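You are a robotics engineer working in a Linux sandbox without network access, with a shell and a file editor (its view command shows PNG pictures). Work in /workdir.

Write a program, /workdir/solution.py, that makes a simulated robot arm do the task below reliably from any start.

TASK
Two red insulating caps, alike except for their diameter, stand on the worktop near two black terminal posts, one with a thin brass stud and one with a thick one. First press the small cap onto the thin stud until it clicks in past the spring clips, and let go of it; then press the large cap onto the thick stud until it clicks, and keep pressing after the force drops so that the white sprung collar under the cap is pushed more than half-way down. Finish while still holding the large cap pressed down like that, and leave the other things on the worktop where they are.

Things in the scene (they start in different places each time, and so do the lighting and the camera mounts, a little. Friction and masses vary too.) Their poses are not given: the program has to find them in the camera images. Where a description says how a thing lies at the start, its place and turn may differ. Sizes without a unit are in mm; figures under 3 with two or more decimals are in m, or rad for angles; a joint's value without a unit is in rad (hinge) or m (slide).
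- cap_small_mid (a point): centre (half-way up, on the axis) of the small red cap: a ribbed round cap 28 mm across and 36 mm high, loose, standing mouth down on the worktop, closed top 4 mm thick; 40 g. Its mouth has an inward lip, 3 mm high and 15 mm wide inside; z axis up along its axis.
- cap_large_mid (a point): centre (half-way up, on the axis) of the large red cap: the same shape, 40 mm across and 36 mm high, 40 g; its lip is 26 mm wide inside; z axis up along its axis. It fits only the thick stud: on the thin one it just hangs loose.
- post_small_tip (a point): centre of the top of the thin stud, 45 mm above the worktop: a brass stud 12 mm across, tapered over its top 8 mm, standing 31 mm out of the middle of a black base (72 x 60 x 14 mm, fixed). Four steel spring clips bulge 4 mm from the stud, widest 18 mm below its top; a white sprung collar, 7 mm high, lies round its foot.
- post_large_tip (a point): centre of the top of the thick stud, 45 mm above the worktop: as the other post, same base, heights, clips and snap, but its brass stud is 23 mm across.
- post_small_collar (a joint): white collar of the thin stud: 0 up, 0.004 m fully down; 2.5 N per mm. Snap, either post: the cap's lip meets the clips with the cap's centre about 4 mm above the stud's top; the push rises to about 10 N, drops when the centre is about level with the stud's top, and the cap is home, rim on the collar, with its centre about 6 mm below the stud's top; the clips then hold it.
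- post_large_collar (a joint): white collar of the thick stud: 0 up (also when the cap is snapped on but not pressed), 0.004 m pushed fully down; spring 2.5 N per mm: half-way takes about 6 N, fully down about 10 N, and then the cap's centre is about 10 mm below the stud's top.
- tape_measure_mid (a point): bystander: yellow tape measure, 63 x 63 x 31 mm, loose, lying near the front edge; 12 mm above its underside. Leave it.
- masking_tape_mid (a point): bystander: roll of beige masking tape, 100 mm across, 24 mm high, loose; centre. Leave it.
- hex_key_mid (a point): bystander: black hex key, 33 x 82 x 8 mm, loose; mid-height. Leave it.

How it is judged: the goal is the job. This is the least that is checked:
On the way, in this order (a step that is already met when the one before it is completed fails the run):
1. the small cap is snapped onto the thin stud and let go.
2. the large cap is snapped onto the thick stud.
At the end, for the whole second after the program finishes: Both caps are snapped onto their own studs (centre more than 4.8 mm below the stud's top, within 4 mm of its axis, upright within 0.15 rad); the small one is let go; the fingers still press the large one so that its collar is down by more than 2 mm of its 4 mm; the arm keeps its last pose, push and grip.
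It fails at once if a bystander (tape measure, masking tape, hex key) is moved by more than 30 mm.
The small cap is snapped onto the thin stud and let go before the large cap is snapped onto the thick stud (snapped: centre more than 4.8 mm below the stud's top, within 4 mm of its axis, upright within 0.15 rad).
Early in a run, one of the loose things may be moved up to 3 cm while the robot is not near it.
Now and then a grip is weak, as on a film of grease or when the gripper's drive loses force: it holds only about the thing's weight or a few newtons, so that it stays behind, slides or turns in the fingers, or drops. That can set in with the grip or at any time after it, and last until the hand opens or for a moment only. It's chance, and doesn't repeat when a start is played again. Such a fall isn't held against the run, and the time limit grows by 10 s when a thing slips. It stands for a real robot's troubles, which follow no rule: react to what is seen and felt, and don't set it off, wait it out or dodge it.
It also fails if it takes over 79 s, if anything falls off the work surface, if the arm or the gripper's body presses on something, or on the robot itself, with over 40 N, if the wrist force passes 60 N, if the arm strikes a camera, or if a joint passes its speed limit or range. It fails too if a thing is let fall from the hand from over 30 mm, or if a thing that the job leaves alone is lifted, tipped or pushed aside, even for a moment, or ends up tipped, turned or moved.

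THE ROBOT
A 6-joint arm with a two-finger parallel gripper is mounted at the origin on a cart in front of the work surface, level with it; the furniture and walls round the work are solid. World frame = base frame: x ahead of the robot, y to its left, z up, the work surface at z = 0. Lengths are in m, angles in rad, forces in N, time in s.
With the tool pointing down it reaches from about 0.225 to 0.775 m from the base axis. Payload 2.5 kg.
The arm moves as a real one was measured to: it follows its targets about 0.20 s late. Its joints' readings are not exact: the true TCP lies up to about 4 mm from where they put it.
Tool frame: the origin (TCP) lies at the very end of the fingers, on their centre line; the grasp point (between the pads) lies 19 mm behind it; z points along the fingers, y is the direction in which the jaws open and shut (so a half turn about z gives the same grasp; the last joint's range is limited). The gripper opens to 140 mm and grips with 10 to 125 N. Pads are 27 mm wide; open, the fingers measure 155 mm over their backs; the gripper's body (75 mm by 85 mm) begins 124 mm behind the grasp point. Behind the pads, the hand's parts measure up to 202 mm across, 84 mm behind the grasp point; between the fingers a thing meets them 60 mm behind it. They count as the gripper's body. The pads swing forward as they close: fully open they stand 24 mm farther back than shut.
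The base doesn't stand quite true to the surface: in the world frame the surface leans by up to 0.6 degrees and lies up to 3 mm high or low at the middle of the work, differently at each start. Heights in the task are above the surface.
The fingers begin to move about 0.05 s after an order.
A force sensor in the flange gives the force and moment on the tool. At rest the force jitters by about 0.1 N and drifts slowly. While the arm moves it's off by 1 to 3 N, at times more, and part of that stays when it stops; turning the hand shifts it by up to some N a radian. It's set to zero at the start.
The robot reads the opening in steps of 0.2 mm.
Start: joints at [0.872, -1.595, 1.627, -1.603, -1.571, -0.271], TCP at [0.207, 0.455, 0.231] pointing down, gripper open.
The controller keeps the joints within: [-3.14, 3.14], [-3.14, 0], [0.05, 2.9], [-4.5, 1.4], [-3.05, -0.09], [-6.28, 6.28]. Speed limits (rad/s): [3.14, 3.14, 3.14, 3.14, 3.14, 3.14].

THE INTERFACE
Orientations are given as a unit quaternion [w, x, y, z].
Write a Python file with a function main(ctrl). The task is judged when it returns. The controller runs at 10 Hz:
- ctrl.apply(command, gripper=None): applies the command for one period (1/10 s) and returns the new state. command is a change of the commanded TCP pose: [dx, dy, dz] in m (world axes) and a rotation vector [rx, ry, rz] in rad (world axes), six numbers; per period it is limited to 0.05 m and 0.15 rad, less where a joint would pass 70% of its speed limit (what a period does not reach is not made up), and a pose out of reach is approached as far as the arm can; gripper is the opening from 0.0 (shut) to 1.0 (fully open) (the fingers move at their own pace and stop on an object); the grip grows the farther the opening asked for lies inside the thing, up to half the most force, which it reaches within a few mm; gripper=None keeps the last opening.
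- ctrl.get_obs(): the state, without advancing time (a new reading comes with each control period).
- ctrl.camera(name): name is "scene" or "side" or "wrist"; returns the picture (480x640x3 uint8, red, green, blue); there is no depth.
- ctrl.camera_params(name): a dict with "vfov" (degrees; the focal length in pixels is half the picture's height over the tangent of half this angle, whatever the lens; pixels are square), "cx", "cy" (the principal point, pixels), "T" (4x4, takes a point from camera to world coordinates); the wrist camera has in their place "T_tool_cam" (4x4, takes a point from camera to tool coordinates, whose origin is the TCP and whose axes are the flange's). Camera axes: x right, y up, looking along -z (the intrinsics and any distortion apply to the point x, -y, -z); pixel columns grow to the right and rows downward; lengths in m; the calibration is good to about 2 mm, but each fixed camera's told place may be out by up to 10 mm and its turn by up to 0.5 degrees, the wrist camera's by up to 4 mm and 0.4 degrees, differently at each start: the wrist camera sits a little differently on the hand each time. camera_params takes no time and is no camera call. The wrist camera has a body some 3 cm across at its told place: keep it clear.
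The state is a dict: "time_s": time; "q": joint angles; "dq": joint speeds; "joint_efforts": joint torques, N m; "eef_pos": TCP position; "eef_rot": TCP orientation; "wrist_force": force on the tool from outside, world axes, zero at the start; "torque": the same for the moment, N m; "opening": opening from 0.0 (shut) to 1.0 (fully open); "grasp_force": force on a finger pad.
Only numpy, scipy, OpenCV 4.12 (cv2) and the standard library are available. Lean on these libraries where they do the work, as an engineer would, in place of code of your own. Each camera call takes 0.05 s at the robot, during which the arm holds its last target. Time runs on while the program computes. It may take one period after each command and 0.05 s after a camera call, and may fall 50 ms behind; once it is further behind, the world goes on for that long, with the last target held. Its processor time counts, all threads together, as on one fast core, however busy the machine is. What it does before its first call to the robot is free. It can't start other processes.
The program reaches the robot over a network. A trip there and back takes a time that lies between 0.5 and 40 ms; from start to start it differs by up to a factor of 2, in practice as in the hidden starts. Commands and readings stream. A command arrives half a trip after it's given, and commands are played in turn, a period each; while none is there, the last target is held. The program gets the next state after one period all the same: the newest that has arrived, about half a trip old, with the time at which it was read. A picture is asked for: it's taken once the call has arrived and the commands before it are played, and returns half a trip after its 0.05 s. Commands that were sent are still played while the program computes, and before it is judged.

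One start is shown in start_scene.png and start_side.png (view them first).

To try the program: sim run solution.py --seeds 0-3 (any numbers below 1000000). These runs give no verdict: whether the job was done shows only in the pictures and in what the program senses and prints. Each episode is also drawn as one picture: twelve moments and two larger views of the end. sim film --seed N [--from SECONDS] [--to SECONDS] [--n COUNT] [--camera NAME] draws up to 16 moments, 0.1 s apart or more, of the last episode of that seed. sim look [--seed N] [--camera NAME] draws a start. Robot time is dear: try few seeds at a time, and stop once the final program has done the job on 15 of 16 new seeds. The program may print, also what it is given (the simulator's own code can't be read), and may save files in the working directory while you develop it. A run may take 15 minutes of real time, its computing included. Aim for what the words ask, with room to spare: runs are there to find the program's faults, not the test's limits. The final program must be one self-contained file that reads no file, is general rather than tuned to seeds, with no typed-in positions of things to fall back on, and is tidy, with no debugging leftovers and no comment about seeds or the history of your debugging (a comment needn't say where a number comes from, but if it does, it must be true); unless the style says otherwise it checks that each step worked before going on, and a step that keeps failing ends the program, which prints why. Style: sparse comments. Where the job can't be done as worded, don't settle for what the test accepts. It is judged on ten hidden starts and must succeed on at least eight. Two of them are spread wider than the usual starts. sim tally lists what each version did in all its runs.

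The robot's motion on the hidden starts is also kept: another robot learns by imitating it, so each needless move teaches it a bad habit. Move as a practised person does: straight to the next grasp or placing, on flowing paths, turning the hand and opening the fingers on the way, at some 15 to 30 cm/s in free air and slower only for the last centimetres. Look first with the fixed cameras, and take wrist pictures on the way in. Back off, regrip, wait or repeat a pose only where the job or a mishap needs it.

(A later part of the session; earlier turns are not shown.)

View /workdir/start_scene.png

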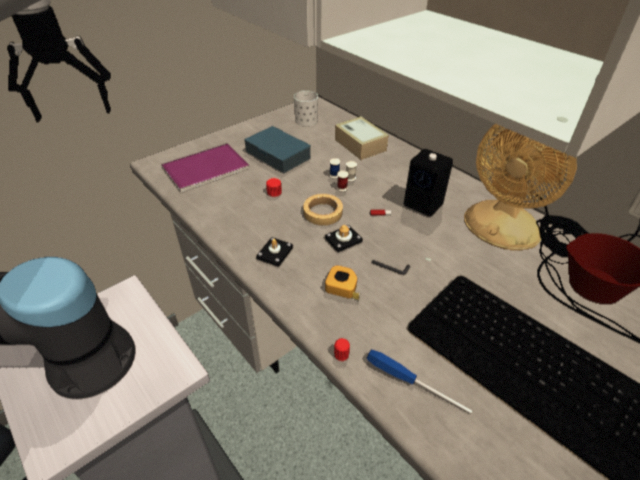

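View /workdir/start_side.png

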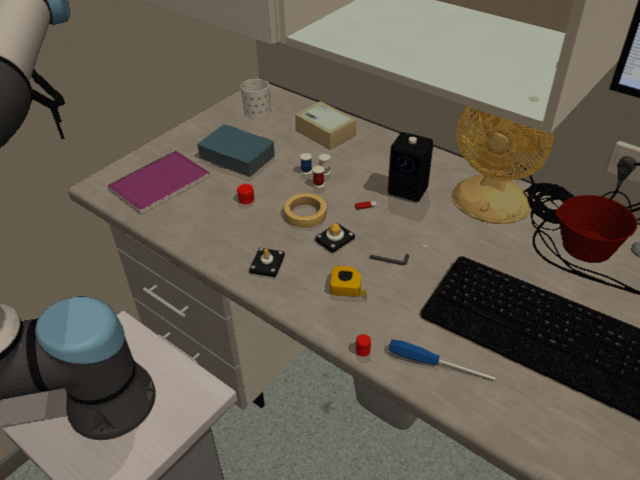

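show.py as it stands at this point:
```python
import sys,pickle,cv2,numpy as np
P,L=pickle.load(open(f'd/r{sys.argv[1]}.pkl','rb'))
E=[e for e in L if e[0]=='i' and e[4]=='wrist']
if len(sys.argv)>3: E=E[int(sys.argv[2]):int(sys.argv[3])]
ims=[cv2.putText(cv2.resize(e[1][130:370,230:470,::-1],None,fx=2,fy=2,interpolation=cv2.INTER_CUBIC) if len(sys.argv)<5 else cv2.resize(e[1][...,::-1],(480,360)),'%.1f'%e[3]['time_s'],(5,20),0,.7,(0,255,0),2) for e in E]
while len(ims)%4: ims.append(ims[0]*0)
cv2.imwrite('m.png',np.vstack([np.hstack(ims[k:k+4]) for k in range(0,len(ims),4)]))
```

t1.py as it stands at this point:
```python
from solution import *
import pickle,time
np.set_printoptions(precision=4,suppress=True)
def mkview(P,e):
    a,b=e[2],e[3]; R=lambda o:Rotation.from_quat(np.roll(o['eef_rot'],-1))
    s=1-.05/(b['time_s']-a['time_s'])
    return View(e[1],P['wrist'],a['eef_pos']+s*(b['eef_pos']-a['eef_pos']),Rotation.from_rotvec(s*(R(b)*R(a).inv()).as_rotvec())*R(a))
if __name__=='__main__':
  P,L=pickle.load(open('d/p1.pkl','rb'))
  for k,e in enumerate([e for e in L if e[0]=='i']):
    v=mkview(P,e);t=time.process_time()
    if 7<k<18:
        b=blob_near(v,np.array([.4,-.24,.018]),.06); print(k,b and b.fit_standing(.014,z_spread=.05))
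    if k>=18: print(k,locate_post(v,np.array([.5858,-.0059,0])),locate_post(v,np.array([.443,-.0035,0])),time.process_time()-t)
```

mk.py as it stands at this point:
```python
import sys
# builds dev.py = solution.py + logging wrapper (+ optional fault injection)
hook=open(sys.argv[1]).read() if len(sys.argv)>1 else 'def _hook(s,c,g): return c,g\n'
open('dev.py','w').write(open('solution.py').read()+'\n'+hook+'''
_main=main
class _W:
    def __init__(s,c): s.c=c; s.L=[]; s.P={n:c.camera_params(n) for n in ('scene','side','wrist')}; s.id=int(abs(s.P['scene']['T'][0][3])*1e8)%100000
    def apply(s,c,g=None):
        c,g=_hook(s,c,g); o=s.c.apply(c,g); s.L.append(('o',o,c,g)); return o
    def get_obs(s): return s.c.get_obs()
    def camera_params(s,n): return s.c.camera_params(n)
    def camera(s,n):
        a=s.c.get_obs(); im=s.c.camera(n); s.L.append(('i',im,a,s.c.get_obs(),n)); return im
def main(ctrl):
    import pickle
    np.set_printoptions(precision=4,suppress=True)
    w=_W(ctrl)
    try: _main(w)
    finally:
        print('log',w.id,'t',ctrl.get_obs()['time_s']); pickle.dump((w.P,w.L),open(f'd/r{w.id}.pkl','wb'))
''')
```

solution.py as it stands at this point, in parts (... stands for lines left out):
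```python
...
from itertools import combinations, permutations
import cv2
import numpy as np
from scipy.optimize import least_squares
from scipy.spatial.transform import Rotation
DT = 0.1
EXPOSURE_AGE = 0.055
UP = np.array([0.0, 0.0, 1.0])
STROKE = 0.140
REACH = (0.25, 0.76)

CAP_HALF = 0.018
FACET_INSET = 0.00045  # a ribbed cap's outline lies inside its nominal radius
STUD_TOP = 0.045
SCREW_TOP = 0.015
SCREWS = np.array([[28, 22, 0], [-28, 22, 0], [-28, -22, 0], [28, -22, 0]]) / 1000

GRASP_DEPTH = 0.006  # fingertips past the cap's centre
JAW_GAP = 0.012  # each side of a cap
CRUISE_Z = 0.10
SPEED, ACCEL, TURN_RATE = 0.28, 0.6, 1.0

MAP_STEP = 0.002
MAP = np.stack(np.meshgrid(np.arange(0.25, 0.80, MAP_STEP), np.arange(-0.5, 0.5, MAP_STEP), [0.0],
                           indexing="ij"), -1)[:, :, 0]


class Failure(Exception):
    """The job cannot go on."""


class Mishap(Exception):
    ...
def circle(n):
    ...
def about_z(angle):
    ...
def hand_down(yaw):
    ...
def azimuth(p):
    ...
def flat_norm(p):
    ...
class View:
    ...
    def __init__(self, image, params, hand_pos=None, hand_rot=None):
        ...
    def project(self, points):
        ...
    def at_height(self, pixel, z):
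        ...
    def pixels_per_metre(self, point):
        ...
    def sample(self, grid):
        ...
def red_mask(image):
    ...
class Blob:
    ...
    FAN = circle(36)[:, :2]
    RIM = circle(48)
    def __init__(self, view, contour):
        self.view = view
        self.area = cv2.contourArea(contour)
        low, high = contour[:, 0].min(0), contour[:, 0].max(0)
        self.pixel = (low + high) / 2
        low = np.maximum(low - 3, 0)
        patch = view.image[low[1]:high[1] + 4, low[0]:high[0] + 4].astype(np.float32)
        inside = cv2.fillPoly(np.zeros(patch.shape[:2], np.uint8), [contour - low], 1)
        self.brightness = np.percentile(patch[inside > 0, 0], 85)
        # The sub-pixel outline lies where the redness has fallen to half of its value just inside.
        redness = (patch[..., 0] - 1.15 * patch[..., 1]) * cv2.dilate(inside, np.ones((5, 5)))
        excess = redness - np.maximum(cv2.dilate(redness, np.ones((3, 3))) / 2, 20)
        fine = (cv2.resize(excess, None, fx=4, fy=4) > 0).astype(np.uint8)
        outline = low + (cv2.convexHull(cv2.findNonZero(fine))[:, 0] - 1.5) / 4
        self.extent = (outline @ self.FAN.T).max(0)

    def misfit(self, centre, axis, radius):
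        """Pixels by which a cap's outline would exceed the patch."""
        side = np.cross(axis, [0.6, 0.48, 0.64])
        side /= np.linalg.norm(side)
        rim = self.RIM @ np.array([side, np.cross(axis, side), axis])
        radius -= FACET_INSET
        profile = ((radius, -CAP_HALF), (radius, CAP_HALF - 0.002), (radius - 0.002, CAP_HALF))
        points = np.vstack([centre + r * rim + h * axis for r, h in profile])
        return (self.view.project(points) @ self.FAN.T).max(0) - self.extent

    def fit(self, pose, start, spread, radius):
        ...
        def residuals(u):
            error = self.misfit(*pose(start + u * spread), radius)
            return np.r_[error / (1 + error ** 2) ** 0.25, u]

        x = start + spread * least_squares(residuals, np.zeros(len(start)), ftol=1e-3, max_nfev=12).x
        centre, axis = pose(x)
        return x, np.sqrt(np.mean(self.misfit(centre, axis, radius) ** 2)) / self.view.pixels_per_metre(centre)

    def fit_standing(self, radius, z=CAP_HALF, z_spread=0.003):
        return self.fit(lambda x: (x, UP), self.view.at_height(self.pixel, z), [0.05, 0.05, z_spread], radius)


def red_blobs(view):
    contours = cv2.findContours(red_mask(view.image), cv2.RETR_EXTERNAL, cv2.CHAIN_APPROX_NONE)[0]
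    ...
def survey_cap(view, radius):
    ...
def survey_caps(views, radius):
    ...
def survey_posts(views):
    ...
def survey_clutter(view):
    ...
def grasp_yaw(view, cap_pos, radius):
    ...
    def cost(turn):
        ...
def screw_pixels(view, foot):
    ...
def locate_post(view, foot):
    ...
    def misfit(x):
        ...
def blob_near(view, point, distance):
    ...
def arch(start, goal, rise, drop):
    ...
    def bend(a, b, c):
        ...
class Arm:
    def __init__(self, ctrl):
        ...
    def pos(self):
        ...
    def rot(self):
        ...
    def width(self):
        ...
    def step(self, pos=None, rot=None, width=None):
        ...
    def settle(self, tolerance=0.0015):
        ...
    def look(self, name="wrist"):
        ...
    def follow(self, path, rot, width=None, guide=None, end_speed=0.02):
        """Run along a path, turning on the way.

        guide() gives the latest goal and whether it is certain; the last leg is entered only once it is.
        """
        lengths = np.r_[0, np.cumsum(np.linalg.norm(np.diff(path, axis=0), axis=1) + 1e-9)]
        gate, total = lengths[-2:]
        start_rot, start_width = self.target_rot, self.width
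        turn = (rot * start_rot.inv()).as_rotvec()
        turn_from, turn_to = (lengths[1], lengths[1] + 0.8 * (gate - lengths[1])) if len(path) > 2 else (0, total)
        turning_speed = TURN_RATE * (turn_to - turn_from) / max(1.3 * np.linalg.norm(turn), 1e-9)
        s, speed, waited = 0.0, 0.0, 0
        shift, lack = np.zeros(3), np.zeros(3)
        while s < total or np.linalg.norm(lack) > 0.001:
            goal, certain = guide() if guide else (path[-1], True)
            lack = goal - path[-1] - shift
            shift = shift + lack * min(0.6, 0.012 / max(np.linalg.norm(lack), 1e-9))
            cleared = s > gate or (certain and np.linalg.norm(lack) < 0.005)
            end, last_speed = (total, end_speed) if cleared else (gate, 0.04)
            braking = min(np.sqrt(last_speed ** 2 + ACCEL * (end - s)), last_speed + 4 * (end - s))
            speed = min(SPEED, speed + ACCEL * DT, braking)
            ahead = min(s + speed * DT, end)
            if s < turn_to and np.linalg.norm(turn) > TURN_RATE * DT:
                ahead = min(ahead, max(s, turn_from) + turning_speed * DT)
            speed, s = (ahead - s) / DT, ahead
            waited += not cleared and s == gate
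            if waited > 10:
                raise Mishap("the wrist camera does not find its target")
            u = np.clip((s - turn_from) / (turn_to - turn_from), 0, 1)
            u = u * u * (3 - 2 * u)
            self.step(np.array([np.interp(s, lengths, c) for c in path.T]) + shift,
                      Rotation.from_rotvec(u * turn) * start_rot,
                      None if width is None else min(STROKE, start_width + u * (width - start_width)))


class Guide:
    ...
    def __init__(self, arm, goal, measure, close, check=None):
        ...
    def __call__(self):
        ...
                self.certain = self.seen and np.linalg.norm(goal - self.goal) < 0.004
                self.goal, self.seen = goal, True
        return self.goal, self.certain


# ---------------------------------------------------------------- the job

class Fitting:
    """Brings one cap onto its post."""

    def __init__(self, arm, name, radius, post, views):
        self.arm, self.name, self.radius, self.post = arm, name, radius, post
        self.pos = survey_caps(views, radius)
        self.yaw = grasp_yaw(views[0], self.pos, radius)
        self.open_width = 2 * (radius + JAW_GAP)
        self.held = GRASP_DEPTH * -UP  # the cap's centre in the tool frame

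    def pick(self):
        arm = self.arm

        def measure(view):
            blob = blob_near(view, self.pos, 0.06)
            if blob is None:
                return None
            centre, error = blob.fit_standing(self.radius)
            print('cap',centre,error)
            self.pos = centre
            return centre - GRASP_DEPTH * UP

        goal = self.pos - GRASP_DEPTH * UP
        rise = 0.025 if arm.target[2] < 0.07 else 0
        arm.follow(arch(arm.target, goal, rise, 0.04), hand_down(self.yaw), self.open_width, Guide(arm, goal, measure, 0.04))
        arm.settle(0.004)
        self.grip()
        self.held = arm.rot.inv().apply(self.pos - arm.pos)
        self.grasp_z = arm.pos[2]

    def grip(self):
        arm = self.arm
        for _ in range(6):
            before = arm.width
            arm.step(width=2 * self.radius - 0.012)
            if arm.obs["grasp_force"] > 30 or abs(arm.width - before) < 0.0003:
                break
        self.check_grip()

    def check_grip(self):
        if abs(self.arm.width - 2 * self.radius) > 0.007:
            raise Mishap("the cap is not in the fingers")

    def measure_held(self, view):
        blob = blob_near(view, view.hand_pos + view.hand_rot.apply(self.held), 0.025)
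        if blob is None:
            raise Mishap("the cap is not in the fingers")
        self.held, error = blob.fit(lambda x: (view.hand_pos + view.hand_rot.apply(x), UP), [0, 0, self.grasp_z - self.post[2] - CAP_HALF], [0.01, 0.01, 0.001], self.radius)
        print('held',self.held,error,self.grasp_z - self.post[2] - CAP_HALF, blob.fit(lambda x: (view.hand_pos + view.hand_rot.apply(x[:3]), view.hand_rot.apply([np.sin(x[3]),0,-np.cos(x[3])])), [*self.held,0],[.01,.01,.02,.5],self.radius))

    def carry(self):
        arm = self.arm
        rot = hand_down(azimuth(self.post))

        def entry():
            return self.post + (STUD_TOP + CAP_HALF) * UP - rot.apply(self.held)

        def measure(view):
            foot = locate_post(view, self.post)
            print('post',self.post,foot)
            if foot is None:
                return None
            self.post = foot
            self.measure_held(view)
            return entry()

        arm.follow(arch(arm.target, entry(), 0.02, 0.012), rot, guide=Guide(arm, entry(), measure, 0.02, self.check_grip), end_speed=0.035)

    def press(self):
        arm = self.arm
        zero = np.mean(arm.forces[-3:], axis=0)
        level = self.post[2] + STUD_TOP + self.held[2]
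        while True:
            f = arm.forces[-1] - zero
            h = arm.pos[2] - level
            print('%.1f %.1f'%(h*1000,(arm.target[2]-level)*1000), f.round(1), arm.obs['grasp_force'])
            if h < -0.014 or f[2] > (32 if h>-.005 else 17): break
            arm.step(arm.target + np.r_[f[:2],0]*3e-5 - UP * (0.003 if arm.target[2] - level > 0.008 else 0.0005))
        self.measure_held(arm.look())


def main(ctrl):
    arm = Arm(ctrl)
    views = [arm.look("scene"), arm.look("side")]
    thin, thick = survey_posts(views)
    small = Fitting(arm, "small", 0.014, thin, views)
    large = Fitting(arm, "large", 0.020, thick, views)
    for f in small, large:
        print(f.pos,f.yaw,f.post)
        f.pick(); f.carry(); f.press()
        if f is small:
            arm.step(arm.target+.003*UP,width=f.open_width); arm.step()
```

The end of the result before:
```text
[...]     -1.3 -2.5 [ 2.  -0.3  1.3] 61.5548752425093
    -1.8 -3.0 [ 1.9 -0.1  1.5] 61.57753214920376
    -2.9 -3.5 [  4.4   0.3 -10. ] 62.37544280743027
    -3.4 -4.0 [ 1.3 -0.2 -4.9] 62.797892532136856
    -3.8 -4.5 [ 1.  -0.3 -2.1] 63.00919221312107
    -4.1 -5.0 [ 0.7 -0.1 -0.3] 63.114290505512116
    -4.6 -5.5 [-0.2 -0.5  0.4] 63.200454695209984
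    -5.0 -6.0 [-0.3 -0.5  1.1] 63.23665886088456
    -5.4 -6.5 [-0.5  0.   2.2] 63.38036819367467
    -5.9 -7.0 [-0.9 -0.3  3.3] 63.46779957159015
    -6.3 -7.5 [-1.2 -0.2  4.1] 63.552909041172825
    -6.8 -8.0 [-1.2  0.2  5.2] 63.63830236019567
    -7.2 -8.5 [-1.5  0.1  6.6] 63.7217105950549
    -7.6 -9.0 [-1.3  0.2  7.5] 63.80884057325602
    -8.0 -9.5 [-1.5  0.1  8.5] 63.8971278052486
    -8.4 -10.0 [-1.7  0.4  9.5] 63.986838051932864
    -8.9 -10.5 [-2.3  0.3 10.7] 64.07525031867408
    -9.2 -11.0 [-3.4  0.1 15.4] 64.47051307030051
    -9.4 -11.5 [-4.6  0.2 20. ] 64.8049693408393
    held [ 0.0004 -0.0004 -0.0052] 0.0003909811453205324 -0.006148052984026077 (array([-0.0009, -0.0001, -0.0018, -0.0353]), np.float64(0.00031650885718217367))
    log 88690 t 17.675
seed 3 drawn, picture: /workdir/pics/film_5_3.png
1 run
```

```bash
cd /workdir; python3 show.py 88690; cat > t2.py <<'E'
from t1 import *
np.set_printoptions(precision=1,suppress=True,linewidth=250)
def rep(v,b,r,z):
    x,e=b.fit(lambda x:(x,UP),v.at_height(b.pixel,z),[.05,.05,1e-5],r); m=b.misfit(x,UP,r)/v.pixels_per_metre(x)*1000; print('%.2f'%m.mean(),m)
P,L=pickle.load(open('d/r88690.pkl','rb'))
V=[mkview(P,e) for e in L if e[0]=='i' and e[4]=='wrist']
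v=V[3];rep(v,blob_near(v,v.hand_pos,.05),.014,v.hand_pos[2]+.003)
print(v.image[285,318:335].T, v.image[285,380:395].T)
v=V[9];rep(v,blob_near(v,v.hand_pos,.05),.02,v.hand_pos[2]+.005)
E
python3 t2.py
```

View /workdir/m.png

```text
0.02 [ 1.2  0.7  0.  -0.1 -0.  -0.3 -0.1 -0.3 -0.2 -0.2 -0.4 -0.2 -0.4 -0.5 -0.2  0.1  0.8  2.   1.7  0.6 -0.1 -0.4 -0.5 -0.2 -0.4 -0.3 -0.3 -0.4 -0.  -0.1 -0.   0.  -0.1 -0.6 -0.4  0.4]
[[99 63 22 24 24 23 23 24 23 22 24 24 22 22 24 21 24]
 [93 58 21 23 23 23 22 24 22 21 24 23 23 22 24 22 25]
 [86 55 26 25 25 24 25 27 25 24 26 25 24 24 26 24 25]] [[143 143 143 142 140 139 139 139 140 124  78  23  25  24  24]
 [ 31  31  29  31  31  30  29  30  31  26  23  22  22  21  20]
 [ 28  26  25  27  27  27  26  28  29  24  23  24  24  24  23]]
0.18 [ 1.1  0.6  0.1  0.   0.1  0.2 -0.1  0.1 -0.   0.2 -0.   0.   0.  -0.   0.1  0.   0.2  0.8  1.5  0.5  0.   0.  -0.1  0.1 -0.1  0.1  0.2  0.3 -0.  -0.   0.2  0.2 -0.  -0.1 -0.1  0.3]
```

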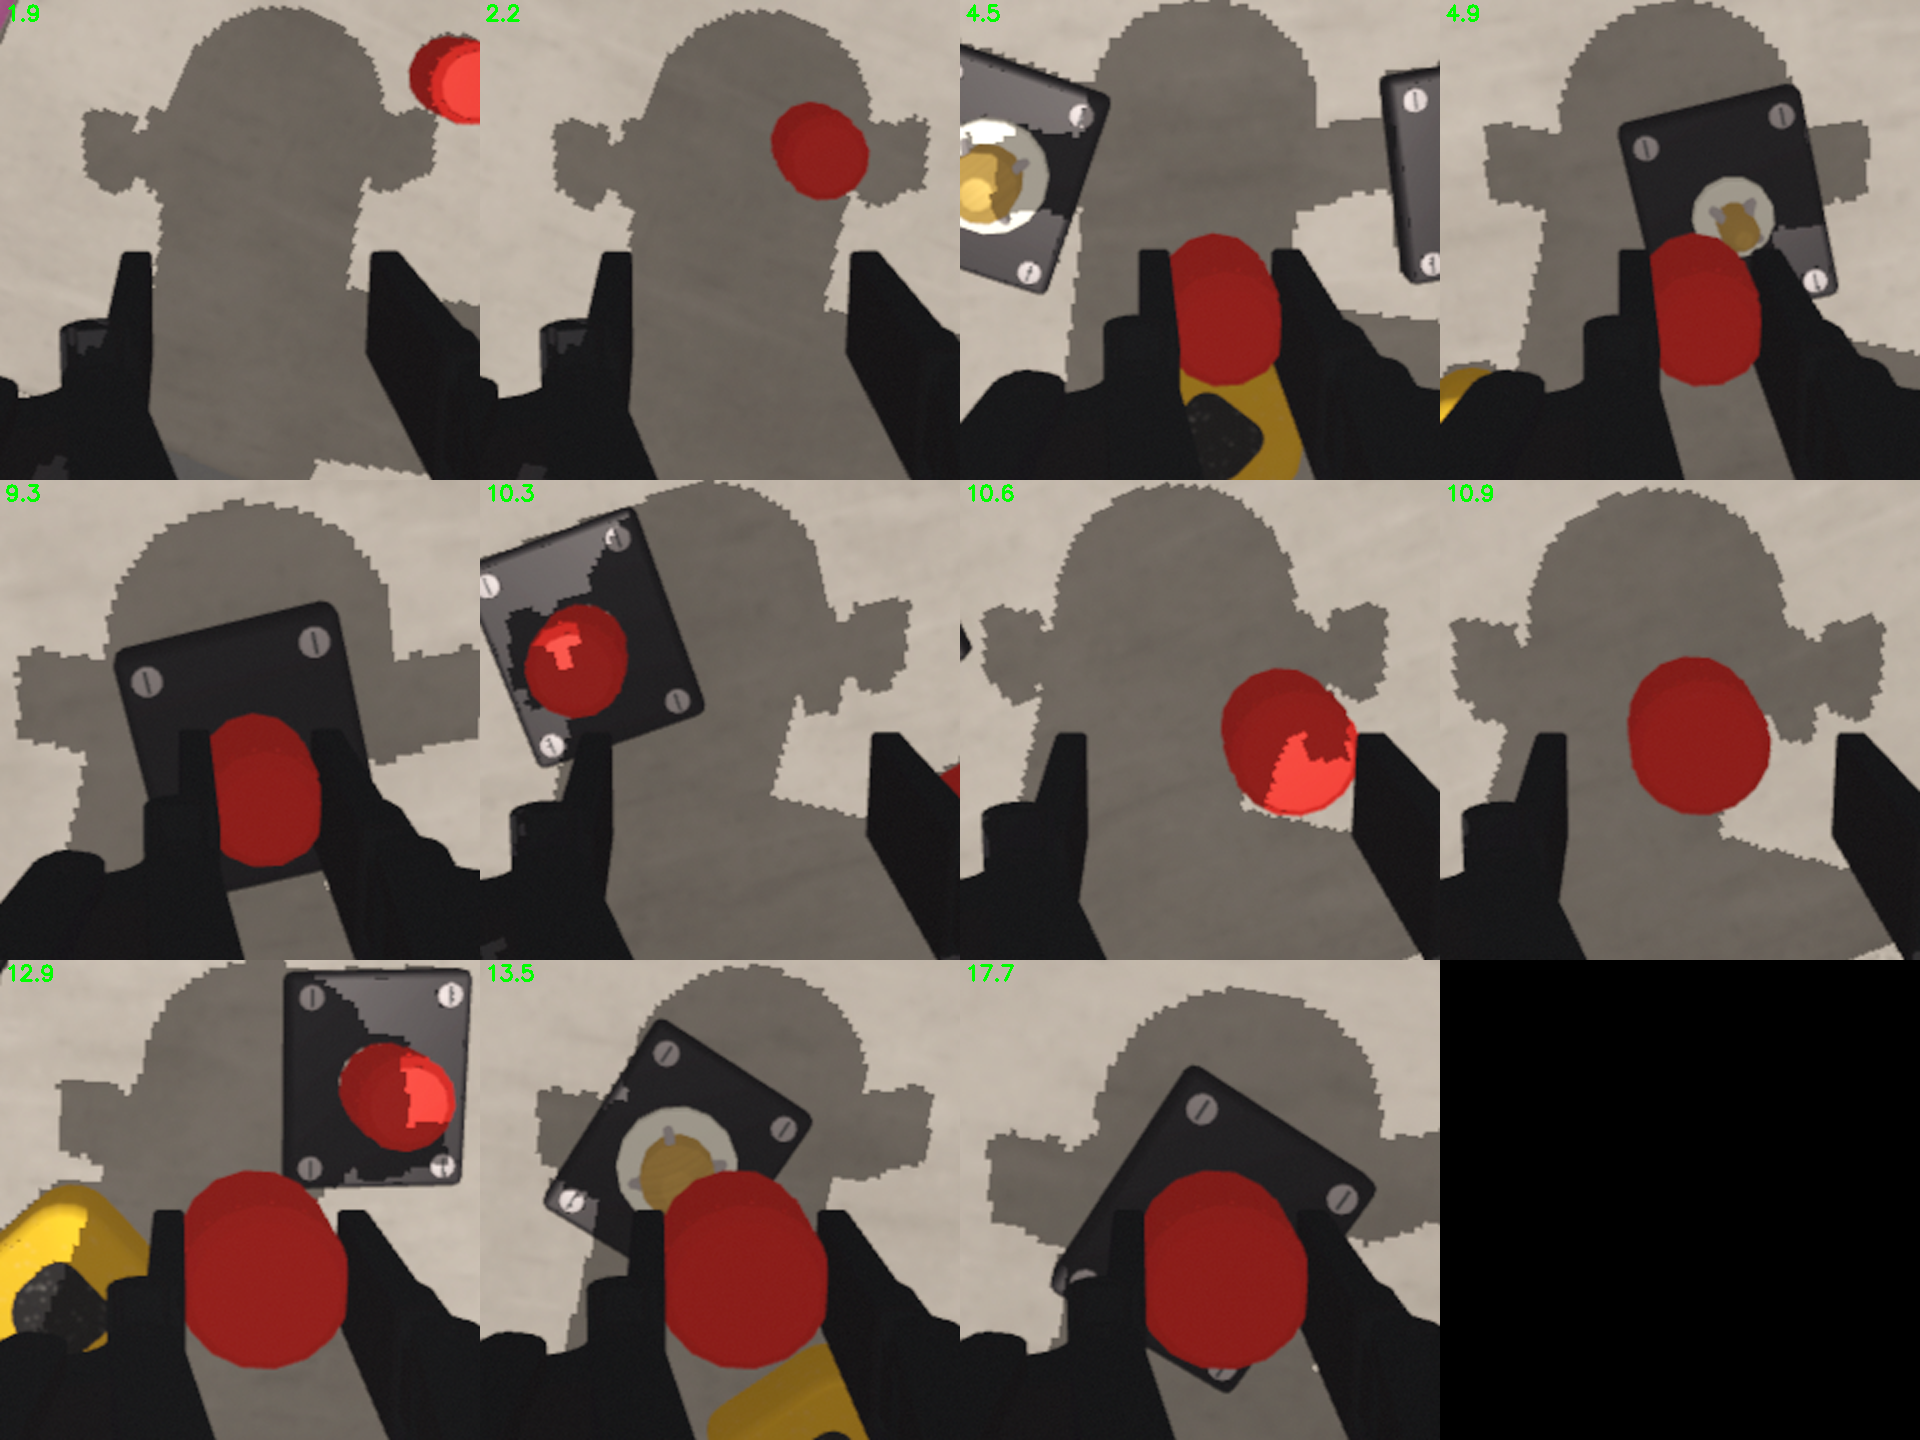

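```bash
cd /workdir; python3 - <<'E'
s=open('solution.py').read()
s=s.replace("GRASP_DEPTH = 0.006","GRASP_DEPTH = 0.007")
s=s.replace("SPEED, ACCEL, TURN_RATE = 0.28, 0.6, 1.0\n","""SPEED, ACCEL, TURN_RATE = 0.28, 0.6, 1.0

COLLAR_STIFFNESS, ARM_STIFFNESS = 2500, 16000
SEAT_FORCE, HOLD_FORCE, JAM_FORCE = 6.0, 11.0, 33.0
""")
s=s.replace('''        self.extent = (outline @ self.FAN.T).max(0)
''','''        extents = outline @ self.FAN.T
        self.extent = extents.max(0)
        # Where black lies just beyond the outline, a finger or the picture's edge may be hiding more.
        beyond = (outline[extents.argmax(0)] + 3 * self.FAN).astype(np.float32)
        self.usable = cv2.remap(view.image, beyond[None], None, cv2.INTER_LINEAR)[0, :, 1] > 45
        if view.hand_pos is None or self.usable.sum() < 16:
            self.usable[:] = True
''')
s=s.replace("return (self.view.project(points) @ self.FAN.T).max(0) - self.extent","return ((self.view.project(points) @ self.FAN.T).max(0) - self.extent)[self.usable]")
s=s.replace("z_spread=0.003","z_spread=0.0015")
s=s.replace('''            if waited > 10:
''','''            if s > gate and len(self.forces) > 3 and self.forces[-1][2] - self.forces[-4][2] > 12:
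                self.step(self.pos + 0.003 * UP)
                raise Mishap("something is in the way")
            if waited > 10:
''')
a=s.index("class Fitting:")
s=s[:a]+'''class Fitting:
    """Brings one cap onto its post."""

    def __init__(self, arm, name, radius, post, views):
        self.arm, self.name, self.radius, self.post = arm, name, radius, post
        self.pos = survey_caps(views, radius)
        self.pos[2] = CAP_HALF
        self.yaw = grasp_yaw(views[0], self.pos, radius)
        self.open_width = 2 * (radius + JAW_GAP)
        self.held = GRASP_DEPTH * -UP  # the cap's centre in the tool frame
        self.on_post = self.clicked = False

    def run(self, keep_pressing):
        for _ in range(6):
            try:
                if self.on_post:
                    self.regrip()
                else:
                    if not self.holding():
                        self.pick()
                    self.carry()
                self.press(keep_pressing)
                return
            except Mishap as mishap:
                print(f"{self.name} cap: {mishap}", self.arm.obs['time_s'])
                if not self.holding():
                    for _ in range(8): self.arm.step(width=.1)
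                    self.arm.look()
        raise Failure(f"the {self.name} cap could not be fitted in six tries")

    def holding(self):
        return abs(self.arm.width - 2 * self.radius) < 0.007

    def check_grip(self):
        if not self.holding():
            raise Mishap("it is not in the fingers")

    def grip(self):
        arm = self.arm
        for _ in range(6):
            before = arm.width
            arm.step(width=2 * self.radius - 0.012)
            if arm.obs["grasp_force"] > 30 or abs(arm.width - before) < 0.0003:
                break
        self.check_grip()

    def release(self):
        self.arm.step(self.arm.pos, width=self.open_width)
        self.arm.step()

    def pick(self):
        arm = self.arm
        height = self.pos[2]

        def measure(view):
            blob = blob_near(view, self.pos, 0.06)
            if blob is None:
                return None
            centre, error = blob.fit_standing(self.radius, height)
            print('cap',centre,round(error*1000,2))
            if error > 0.0015:
                return None
            self.pos = centre
            return centre - GRASP_DEPTH * UP

        goal = self.pos - GRASP_DEPTH * UP
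        rise = 0.025 if arm.target[2] < 0.07 else 0
        arm.follow(arch(arm.target, goal, rise, 0.04), hand_down(self.yaw), self.open_width,
                   Guide(arm, goal, measure, 0.04))
        arm.settle(0.004)
        self.grip()
        self.grasp_z = arm.pos[2]

    def measure_held(self, view):
        blob = blob_near(view, view.hand_pos + view.hand_rot.apply(self.held), 0.025)
        if blob is None:
            raise Mishap("it is not in the fingers")
        blob.usable = np.abs(Blob.FAN[:, 0]) < 0.9
        self.held, error = blob.fit(lambda x: (view.hand_pos + view.hand_rot.apply(x), UP), [0, 0, self.grasp_z - self.post[2] - CAP_HALF], [0.01, 0.01, 0.001], self.radius)
        print('held',self.held,round(error*1000,2),round(self.grasp_z - self.post[2] - CAP_HALF,4), blob.fit(lambda x: (view.hand_pos + view.hand_rot.apply(x[:3]), view.hand_rot.apply([np.sin(x[3]),0,-np.cos(x[3])])), [*self.held,0],[.01,.01,.02,.5],self.radius)[0], blob.fit(lambda x: (view.hand_pos + view.hand_rot.apply(x), UP), self.held,[.01,.01,.02],self.radius)[0])

    def carry(self):
        arm = self.arm
        rot = hand_down(azimuth(self.post))

        def entry():
            return self.post + (STUD_TOP + CAP_HALF) * UP - rot.apply(self.held)

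        def measure(view):
            foot = locate_post(view, self.post)
            print('post',self.post,foot)
            if foot is None:
                return None
            self.post = foot
            self.measure_held(view)
            return entry()

        arm.follow(arch(arm.target, entry(), 0.02, 0.012), rot,
                   guide=Guide(arm, entry(), measure, 0.02, self.check_grip), end_speed=0.035)

    def seen_height(self):
        """How far the centre of the cap on the post lies above the stud's top, by the wrist camera."""
        view = self.arm.look()
        foot = locate_post(view, self.post)
        top = (self.post if foot is None else foot) + STUD_TOP * UP
        blob = blob_near(view, top, 0.015)
        if blob is None:
            self.on_post = False
            raise Mishap("it is not on the post")
        blob.usable = np.abs(Blob.FAN[:, 0]) < 0.9
        x, e = blob.fit(lambda x: (top + x, UP), np.zeros(3), [0.0001, 0.0001, 0.01], self.radius)
        print('seen',x,round(e*1000,2),foot)
        return x[2]

    def regrip(self):
        arm = self.arm
        self.release()
        height = self.seen_height()
        self.clicked = height < -0.001
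        self.held[2] = -GRASP_DEPTH
        goal = self.post + (STUD_TOP + height) * UP - arm.target_rot.apply(self.held)
        arm.follow(np.array([arm.target, goal]), arm.target_rot)
        arm.settle()
        self.grip()

    def press(self, keep_pressing):
        """Push past the clips and on to the collar, giving way to side forces."""
        arm = self.arm
        if not self.on_post:
            self.zero = np.mean(arm.forces[-3:], axis=0)
        level = self.post[2] + STUD_TOP - arm.target_rot.apply(self.held)[2]
        wanted = HOLD_FORCE if keep_pressing else SEAT_FORCE
        peak, peak_height, steady = 0.0, 0.001, 0
        for _ in range(60):
            self.check_grip()
            force, height = arm.forces[-1] - self.zero, arm.pos[2] - level
            push = force[2]
            print('%.1f:%.0f,%.0f,%.1f'%(height*1000,*force),end=' ')
            self.on_post = self.on_post or height < 0.008
            if push > (JAM_FORCE if self.on_post else 15):
                arm.step(arm.pos + 0.003 * UP)
                raise Mishap("it jams on the stud")
            if not self.clicked:
                if push > peak and self.on_post:
                    peak, peak_height = push, height
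                self.clicked = peak > 6 and push < 0.3 * peak and height < 0.003
            if height < (max(peak_height - 0.015, -0.018) if self.clicked else -0.006):
                raise Mishap("the fingers slide on it")
            steady = steady + 1 if self.clicked and push > wanted - 2.5 else 0
            if steady > (3 if keep_pressing else 0):
                break
            if self.clicked:
                depth = max(wanted - push, 0) / COLLAR_STIFFNESS + wanted / ARM_STIFFNESS
                down = np.clip(arm.target[2] - (arm.pos[2] - depth), -0.0005, 0.0015)
            else:
                down = 0.003 if arm.target[2] - level > 0.005 else 0.0015
            give = 4e-5 * np.sign(force[:2]) * np.clip(np.abs(force[:2]) - 1, 0, 10)
            arm.step(arm.target + np.r_[give, -down])
        else:
            raise Mishap("the push does not settle")
        if not keep_pressing:
            self.release()
        if self.seen_height() > (-0.004 if keep_pressing else -0.001):
            raise Mishap("it has not gone past the clips")


def main(ctrl):
    arm = Arm(ctrl)
    try:
        views = [arm.look("scene"), arm.look("side")]
        thin, thick = survey_posts(views)
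        small = Fitting(arm, "small", 0.014, thin, views)
        large = Fitting(arm, "large", 0.020, thick, views)
        small.run(keep_pressing=False)
        large.run(keep_pressing=True)
    except Failure as failure:
        print(f"stopped: {failure}")
'''
open('solution.py','w').write(s)
s=open('mk.py').read()
s=s.replace("print('log',","print('weak',[(round(e[1]['time_s'],1),round(e[1]['grasp_force'],1)) for e in w.L if e[0]=='o' and 0<e[1]['grasp_force']<50][:12],'log',")
open('mk.py','w').write(s)
E
python3 mk.py; sim run dev.py --seeds 4-9
```

```text
seed 4: ran (16.47 s, 0.25 s of it while the program computed)
  peaks (forces smoothed over 0.04 s; joint_speed as a share of its limit): {'wrist_N': 18.76, 'joint_speed': 0.22}
  printed:
    cap [ 0.5771 -0.2015  0.0185] 0.22
    cap [ 0.5766 -0.2023  0.019 ] 0.22
    post [0.5724 0.0066 0.    ] [0.5836 0.0066 0.0018]
    held [ 0.0014  0.0001 -0.0073] 0.16 -0.0071 [ 0.0006  0.0003 -0.005  -0.0212] [ 0.0015  0.0001 -0.0076]
    post [0.5836 0.0066 0.0018] [0.5838 0.0078 0.0023]
    held [ 0.0015  0.0001 -0.0074] 0.14 -0.0076 [ 0.0009  0.0002 -0.0058 -0.0093] [ 0.0014  0.0001 -0.007 ]
    25.1:-0,-0,-0.3 20.8:0,0,-0.2 17.8:0,-0,0.3 15.0:0,-0,0.5 12.0:0,0,0.3 9.0:0,0,0.2 6.1:0,0,0.5 3.7:1,1,1.6 2.0:1,1,5.4 0.7:-0,2,9.6 -0.4:-2,2,16.9 -2.4:2,2,0.8 -4.3:3,0,-8.6 -5.6:1,1,-3.1 -6.1:0,0,-0.2 -7.2:0,0,1.5 -8.0:-0,1,3.3 -8.5:-0,0,4.6 seen [ 0.     -0.     -0.0068] 0.25 [0.5839 0.0082 0.0014]
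    cap [0.4349 0.2635 0.0184] 0.21
    cap [0.4346 0.2643 0.0189] 0.22
    post [ 0.5274 -0.1197  0.    ] [ 0.5402 -0.1154  0.001 ]
    held [ 0.0016 -0.0002 -0.0055] 0.38 -0.0064 [-0.0009  0.0003  0.0011 -0.0692] [ 0.0012 -0.0001 -0.0042]
    post [ 0.5402 -0.1154  0.001 ] [ 0.5396 -0.117   0.0016]
    held [ 0.0019 -0.0002 -0.0046] 0.32 -0.007 [ 0.001   0.     -0.0021  0.0034] [ 0.0009  0.     -0.0018]
    29.0:-0,0,0.2 23.3:-0,-0,0.1 18.8:-0,0,0.3 15.2:-0,0,0.2 12.0:1,-1,0.3 9.0:1,-1,1.8 6.4:2,-2,5.1 4.3:1,-1,15.2 3.0:3,-2,3.1 0.4:3,-3,-0.1 -1.8:2,-2,-3.4 -3.1:-0,-1,2.4 -4.4:-1,-0,5.3 -5.6:-2,1,7.9 -6.3:-3,1,9.5 -6.7:-3,1,10.2 -6.8:-3,1,12.3 -6.8:-3,1,13.0 seen [-0.      0.0001 -0.008 ] 0.54 [ 0.5397 -0.118   0.0018]
    weak [(12.2, 18.9), (12.2, 3.9)] log 67488 t 15.1583
seed 5: ran (14.07 s, 0.28 s of it while the program computed)
  peaks (forces smoothed over 0.04 s; joint_speed as a share of its limit): {'wrist_N': 18.02, 'joint_speed': 0.17}
  printed:
    cap [0.5237 0.2501 0.0184] 0.19
    cap [0.524  0.2496 0.0197] 0.26
    post [0.5031 0.026  0.    ] [ 0.5116  0.0282 -0.0006]
    held [ 0.0002  0.0011 -0.0053] 0.24 -0.004 [ 0.0015  0.0007 -0.009   0.0128] [ 0.001   0.0009 -0.0075]
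    post [ 0.5116  0.0282 -0.0006] [0.5114 0.0269 0.0001]
    held [ 0.0005  0.001  -0.006 ] 0.23 -0.0048 [ 0.0018  0.0006 -0.0096  0.0119] [ 0.0013  0.0008 -0.0082]
    29.5:0,1,0.2 23.6:1,-0,0.3 19.0:1,0,-0.0 15.4:0,0,-0.1 12.2:0,0,-0.4 9.1:1,-0,0.0 6.1:0,-0,-0.3 3.7:-0,-2,1.8 1.9:-1,-3,5.5 0.5:-2,-2,9.3 -0.5:-4,-2,20.5 -2.6:-1,-5,0.6 -4.4:2,-3,-11.1 -5.6:0,-2,-3.9 -6.2:1,-1,-0.9 -7.2:-0,-0,1.3 -8.2:0,0,3.4 -8.7:-1,-0,4.7 seen [ 0.     -0.     -0.0059] 0.25 [ 0.5112  0.026  -0.0006]
    cap [ 0.5552 -0.1287  0.0166] 0.18
    cap [ 0.555  -0.1303  0.0178] 0.15
    post [0.6239 0.0139 0.    ] [0.6343 0.0136 0.0002]
    held [ 0.0006  0.0008 -0.0059] 0.19 -0.0065 [ 0.0019  0.0005 -0.0093  0.049 ] [ 0.0004  0.0009 -0.0053]
    post [0.6343 0.0136 0.0002] [0.6345 0.0148 0.0016]
    held [ 0.001   0.0007 -0.0068] 0.2 -0.0079 [ 0.0021  0.0004 -0.0095  0.0458] [ 0.0006  0.0008 -0.0058]
    27.9:0,-0,-0.1 22.7:-0,-1,-0.2 18.6:0,-0,0.0 15.2:0,-0,-0.0 12.0:0,-0,0.0 9.0:-0,0,0.0 6.0:1,0,0.6 3.8:1,1,3.9 2.3:1,2,8.2 1.2:-2,2,19.5 -0.4:3,1,-0.2 -2.8:3,1,-7.0 -4.6:1,0,-1.3 -5.7:0,-0,1.3 -6.9:-0,-0,4.2 -8.1:-2,-0,7.0 -8.9:-2,-0,8.8 -9.3:-2,0,9.9 -9.5:-2,-0,10.2 -9.5:-2,0,11.0 seen [ 0.     -0.0001 -0.0096] 0.28 [0.6345 0.0149 0.0008]
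    weak [] log 19945 t 12.7583
seed 6: ran (16.44 s, 0.25 s of it while the program computed)
  peaks (forces smoothed over 0.04 s; joint_speed as a share of its limit): {'wrist_N': 20.08, 'joint_speed': 0.24}
  printed:
    cap [ 0.4355 -0.1176  0.0197] 0.29
    cap [ 0.4347 -0.1177  0.0202] 0.34
    post [0.464  0.0133 0.    ] [0.458 0.001 0.006]
    held [ 0.0014  0.0012 -0.0101] 0.15 -0.01 [ 0.0025  0.0009 -0.0131  0.0247] [ 0.0014  0.0012 -0.0102]
    post [0.458 0.001 0.006] [0.4583 0.0035 0.0074]
    held [ 0.0019  0.0011 -0.0112] 0.15 -0.0114 [ 0.0033  0.0007 -0.015   0.0327] [ 0.0018  0.0011 -0.011 ]
    26.7:-0,-0,0.1 21.6:1,0,0.1 18.2:-0,-0,0.2 15.1:-0,-0,0.1 12.1:0,-0,0.3 9.0:-0,0,0.2 6.1:0,-0,0.6 3.8:1,1,3.2 2.1:0,1,7.5 0.8:-3,2,19.0 -0.8:3,1,-0.3 -2.7:4,2,-0.2 -4.1:4,0,-8.7 -4.8:1,0,-2.3 -5.8:0,-0,0.6 -7.0:-1,-0,2.9 -7.7:-1,-0,4.7 seen [ 0.     -0.     -0.0071] 0.23 [0.4585 0.0038 0.007 ]
    cap [0.3669 0.2946 0.0214] 0.39
    cap [0.3672 0.2944 0.0215] 0.46
    post [ 0.5807 -0.1811  0.    ] [ 0.5755 -0.1863  0.0056]
    held [ 0.0011  0.0012 -0.0097] 0.25 -0.0084 [ 0.0031  0.0007 -0.0149  0.0507] [ 0.0015  0.0011 -0.0108]
    post [ 0.5755 -0.1863  0.0056] [ 0.5755 -0.1872  0.0063]
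    held [ 0.0014  0.0011 -0.0103] 0.24 -0.0091 [ 0.0032  0.0007 -0.0149  0.045 ] [ 0.0018  0.001  -0.0114]
    25.6:1,-0,-0.5 21.0:1,0,0.0 17.9:-0,0,0.3 15.0:0,0,0.4 12.0:-0,0,0.3 9.0:0,0,0.6 6.0:1,-0,0.8 3.8:0,-2,2.9 2.2:-0,-2,6.4 0.8:-1,-2,10.9 0.1:-4,0,23.0 -2.2:2,-3,0.3 -4.6:3,-3,-8.3 -6.0:0,0,0.6 -7.2:-0,1,2.9 -8.3:-1,1,5.9 -9.4:-1,1,8.3 -9.9:-1,1,9.7 -10.2:-1,1,10.4 -10.3:-1,1,10.5 -10.3:-1,1,10.6 seen [ 0.      0.0001 -0.0107] 0.43 [ 0.5755 -0.1883  0.0065]
    weak [] log 31837 t 15.1333
seed 7: ran (14.14 s, 0.25 s of it while the program computed)
  peaks (forces smoothed over 0.04 s; joint_speed as a share of its limit): {'wrist_N': 19.38, 'joint_speed': 0.21}
  printed:
    cap [0.4114 0.1048 0.0194] 0.26
    cap [0.411  0.1042 0.0199] 0.28
    post [ 0.5984 -0.1522  0.    ] [ 0.6074 -0.1518  0.0033]
    held [ 0.0011 -0.0009 -0.0085] 0.15 -0.0077 [ 0.0019 -0.0011 -0.0106  0.0082] [ 0.0015 -0.001  -0.0096]
    post [ 0.6074 -0.1518  0.0033] [ 0.6074 -0.1529  0.0039]
    held [ 0.0015 -0.001  -0.0092] 0.16 -0.0084 [ 0.0018 -0.001  -0.01   -0.0028] [ 0.0019 -0.0011 -0.0103]
    31.4:0,1,0.1 24.7:-0,1,0.6 19.5:-0,0,-0.2 15.5:-0,0,0.7 12.2:-1,0,0.2 9.1:-1,0,0.0 6.2:0,-1,1.3 4.0:1,-2,4.0 2.5:-0,-1,8.5 1.3:-3,-0,18.6 -0.2:2,-3,0.6 -2.4:3,-3,-1.4 -4.1:2,-1,-3.7 -4.7:0,-1,-0.4 -5.7:-0,0,1.6 -6.6:-1,0,3.8 seen [ 0.     -0.0001 -0.0055] 0.23 [ 0.6078 -0.1537  0.0041]
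    cap [ 0.4674 -0.1373  0.0193] 0.25
    cap [ 0.467  -0.1371  0.0198] 0.23
    post [0.4772 0.0396 0.    ] [0.4856 0.039  0.0042]
    held [ 0.0006 -0.0013 -0.0093] 0.27 -0.0085 [-0.0005 -0.0011 -0.0068 -0.0479] [ 0.0009 -0.0014 -0.0104]
    post [0.4856 0.039  0.0042] [0.4857 0.0398 0.0048]
    held [ 0.0007 -0.0012 -0.0085] 0.17 -0.009 [ 0.0022 -0.0015 -0.0122  0.0507] [ 0.0006 -0.0011 -0.0081]
    30.1:0,-0,-0.4 23.9:0,-0,-0.2 19.1:-0,-1,0.1 15.3:-0,-1,0.3 12.0:0,-1,-0.2 8.9:0,-1,-0.0 5.9:1,-0,1.4 3.8:1,1,5.9 2.2:-1,1,14.3 1.1:-0,2,13.3 -1.3:3,1,0.1 -3.4:3,1,-6.2 -4.8:0,-1,0.6 -6.1:-0,-0,3.4 -7.4:-2,-0,6.9 -8.4:-2,-0,8.9 -8.9:-3,0,10.7 -9.1:-4,0,13.8 -9.1:-4,0,13.5 seen [ 0.     -0.0001 -0.0094] 0.51 [0.486  0.0405 0.005 ]
    weak [] log 87673 t 12.8333
seed 8: ran (14.35 s, 0.25 s of it while the program computed)
  peaks (forces smoothed over 0.04 s; joint_speed as a share of its limit): {'wrist_N': 16.5, 'joint_speed': 0.19}
  printed:
    cap [0.4502 0.2751 0.017 ] 0.3
    cap [0.4499 0.2758 0.0188] 0.18
    post [0.5497 0.1442 0.    ] [0.5502 0.1605 0.0015]
    held [ 0.0004 -0.001  -0.0073] 0.12 -0.0071 [ 0.0013 -0.0012 -0.0097  0.0175] [ 0.0006 -0.001  -0.0076]
    post [0.5502 0.1605 0.0015] [0.5506 0.1605 0.0023]
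    held [ 0.0008 -0.0011 -0.0081] 0.14 -0.0079 [ 0.0014 -0.0012 -0.0098  0.0115] [ 0.0009 -0.0011 -0.0084]
    27.4:0,0,-0.2 22.0:0,0,-0.5 18.3:0,1,-0.0 15.1:-0,0,0.3 12.1:-0,0,0.2 9.0:-0,-0,0.1 6.1:-0,0,-0.0 3.8:0,-0,3.3 2.2:-0,-0,7.6 1.0:-3,-0,17.2 -0.4:2,0,-0.4 -2.7:2,-0,-0.4 -4.2:2,0,-5.9 -4.7:1,-0,-0.7 -5.7:-0,-0,0.4 -6.7:-1,-0,2.8 -7.3:-1,-0,4.3 seen [ 0.     -0.     -0.0069] 0.24 [0.5507 0.1603 0.0023]
    cap [ 0.4213 -0.1959  0.0192] 0.22
    cap [ 0.4213 -0.1961  0.0188] 0.26
    post [ 0.5683 -0.147   0.    ] [ 0.5713 -0.1333  0.0017]
    held [ 0.0005 -0.001  -0.0075] 0.15 -0.0072 [ 0.0006 -0.001  -0.0077  0.0003] [ 0.0006 -0.0011 -0.0078]
    post [ 0.5713 -0.1333  0.0017] [ 0.5713 -0.1332  0.0027]
    held [ 0.0012 -0.0013 -0.0088] 0.29 -0.0081 [ 0.003  -0.0018 -0.0134  0.0476] [ 0.0015 -0.0014 -0.0096]
    25.8:-0,-0,-0.5 21.1:-0,0,-0.1 18.0:0,0,0.5 15.0:0,-1,0.2 12.0:0,-0,0.0 9.0:-0,-0,0.1 6.1:1,0,1.0 3.9:2,1,4.6 2.4:1,2,9.0 1.3:-1,2,18.1 -0.7:3,0,-0.1 -2.8:4,0,-10.8 -4.6:0,-0,0.4 -5.9:-0,-0,2.8 -7.1:-1,0,5.8 -8.2:-2,1,8.0 -8.8:-2,1,9.7 -9.1:-2,1,10.1 -9.3:-2,1,10.8 -9.3:-2,1,11.6 seen [ 0.     -0.0001 -0.0095] 0.31 [ 0.5715 -0.1329  0.0023]
    weak [] log 28738 t 13.0417
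seed 9: ran (18.59 s, 0.24 s of it while the program computed)
  peaks (forces smoothed over 0.04 s; joint_speed as a share of its limit): {'wrist_N': 19.73, 'joint_speed': 0.31}
  printed:
    cap [ 0.3752 -0.2524  0.0168] 1.38
    cap [ 0.3743 -0.2506  0.0168] 0.75
    post [ 0.4886 -0.0258  0.    ] [ 0.5015 -0.0309  0.002 ]
    held [-0.      0.0018 -0.0103] 0.18 -0.0095 [ 0.0006  0.0016 -0.0121  0.0055] [ 0.0004  0.0017 -0.0115]
    post [ 0.5015 -0.0309  0.002 ] [ 0.5013 -0.0327  0.0021]
    held [ 0.0001  0.0018 -0.0106] 0.18 -0.0097 [ 0.0004  0.0017 -0.0114 -0.0042] [ 0.0006  0.0017 -0.012 ]
    29.7:-0,-0,0.0 23.6:0,0,-0.2 18.9:-0,-0,-0.2 15.2:-0,-0,-0.2 12.0:-0,0,0.4 8.9:-0,-0,0.2 5.9:-1,-0,0.1 3.6:-1,-1,2.0 1.9:-2,-1,6.8 0.5:-4,1,14.8 -0.5:-4,-0,16.7 -2.9:-1,-2,0.1 -4.9:1,-1,-5.4 -5.5:-0,-0,-0.7 -6.2:-0,-0,0.2 -7.2:-1,-0,2.2 -8.0:-2,0,4.1 seen [ 0.     -0.     -0.0062] 0.23 [ 0.5009 -0.0327  0.0017]
    cap [0.4841 0.3081 0.0192] 0.21
    cap [0.4839 0.3096 0.0179] 0.31
    post [0.5979 0.1335 0.    ] [0.6154 0.1314 0.0009]
    held [-0.0008  0.0017 -0.0072] 0.17 -0.0069 [-0.0004  0.0016 -0.0082  0.0089] [-0.0007  0.0017 -0.0075]
    post [0.6154 0.1314 0.0009] [0.6153 0.1311 0.0007]
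    held [-0.0007  0.0018 -0.0076] 0.31 -0.0067 [ 0.0007  0.0015 -0.0112  0.034 ] [-0.0004  0.0018 -0.0085]
    29.0:-0,-0,-0.1 23.2:-0,-0,-0.1 18.8:-0,0,0.2 15.2:0,-0,0.5 12.0:0,0,0.4 8.9:-0,0,0.8 6.0:0,0,0.2 3.8:-1,-0,5.5 2.4:-2,0,9.9 1.5:-3,0,18.5 -0.5:2,0,-0.6 -3.2:2,1,-9.1 -4.6:-0,-0,0.3 -5.9:-1,-0,2.6 -7.1:-2,-0,5.8 -8.3:-2,-0,8.4 -8.8:-2,-0,9.7 -9.0:-3,-0,10.2 -9.1:-3,-1,10.9 -9.1:-3,-0,10.7 seen [ 0.0001  0.     -0.0105] 0.68 [0.6147 0.1312 0.001 ]
    weak [] log 24742 t 17.2917
seed 4 drawn, picture: /workdir/pics/film_11_4.png
seed 5 drawn, picture: /workdir/pics/film_11_5.png
seed 6 drawn, picture: /workdir/pics/film_11_6.png
seed 7 drawn, picture: /workdir/pics/film_11_7.png
seed 8 drawn, picture: /workdir/pics/film_11_8.png
seed 9 drawn, picture: /workdir/pics/film_11_9.png
6 run
```

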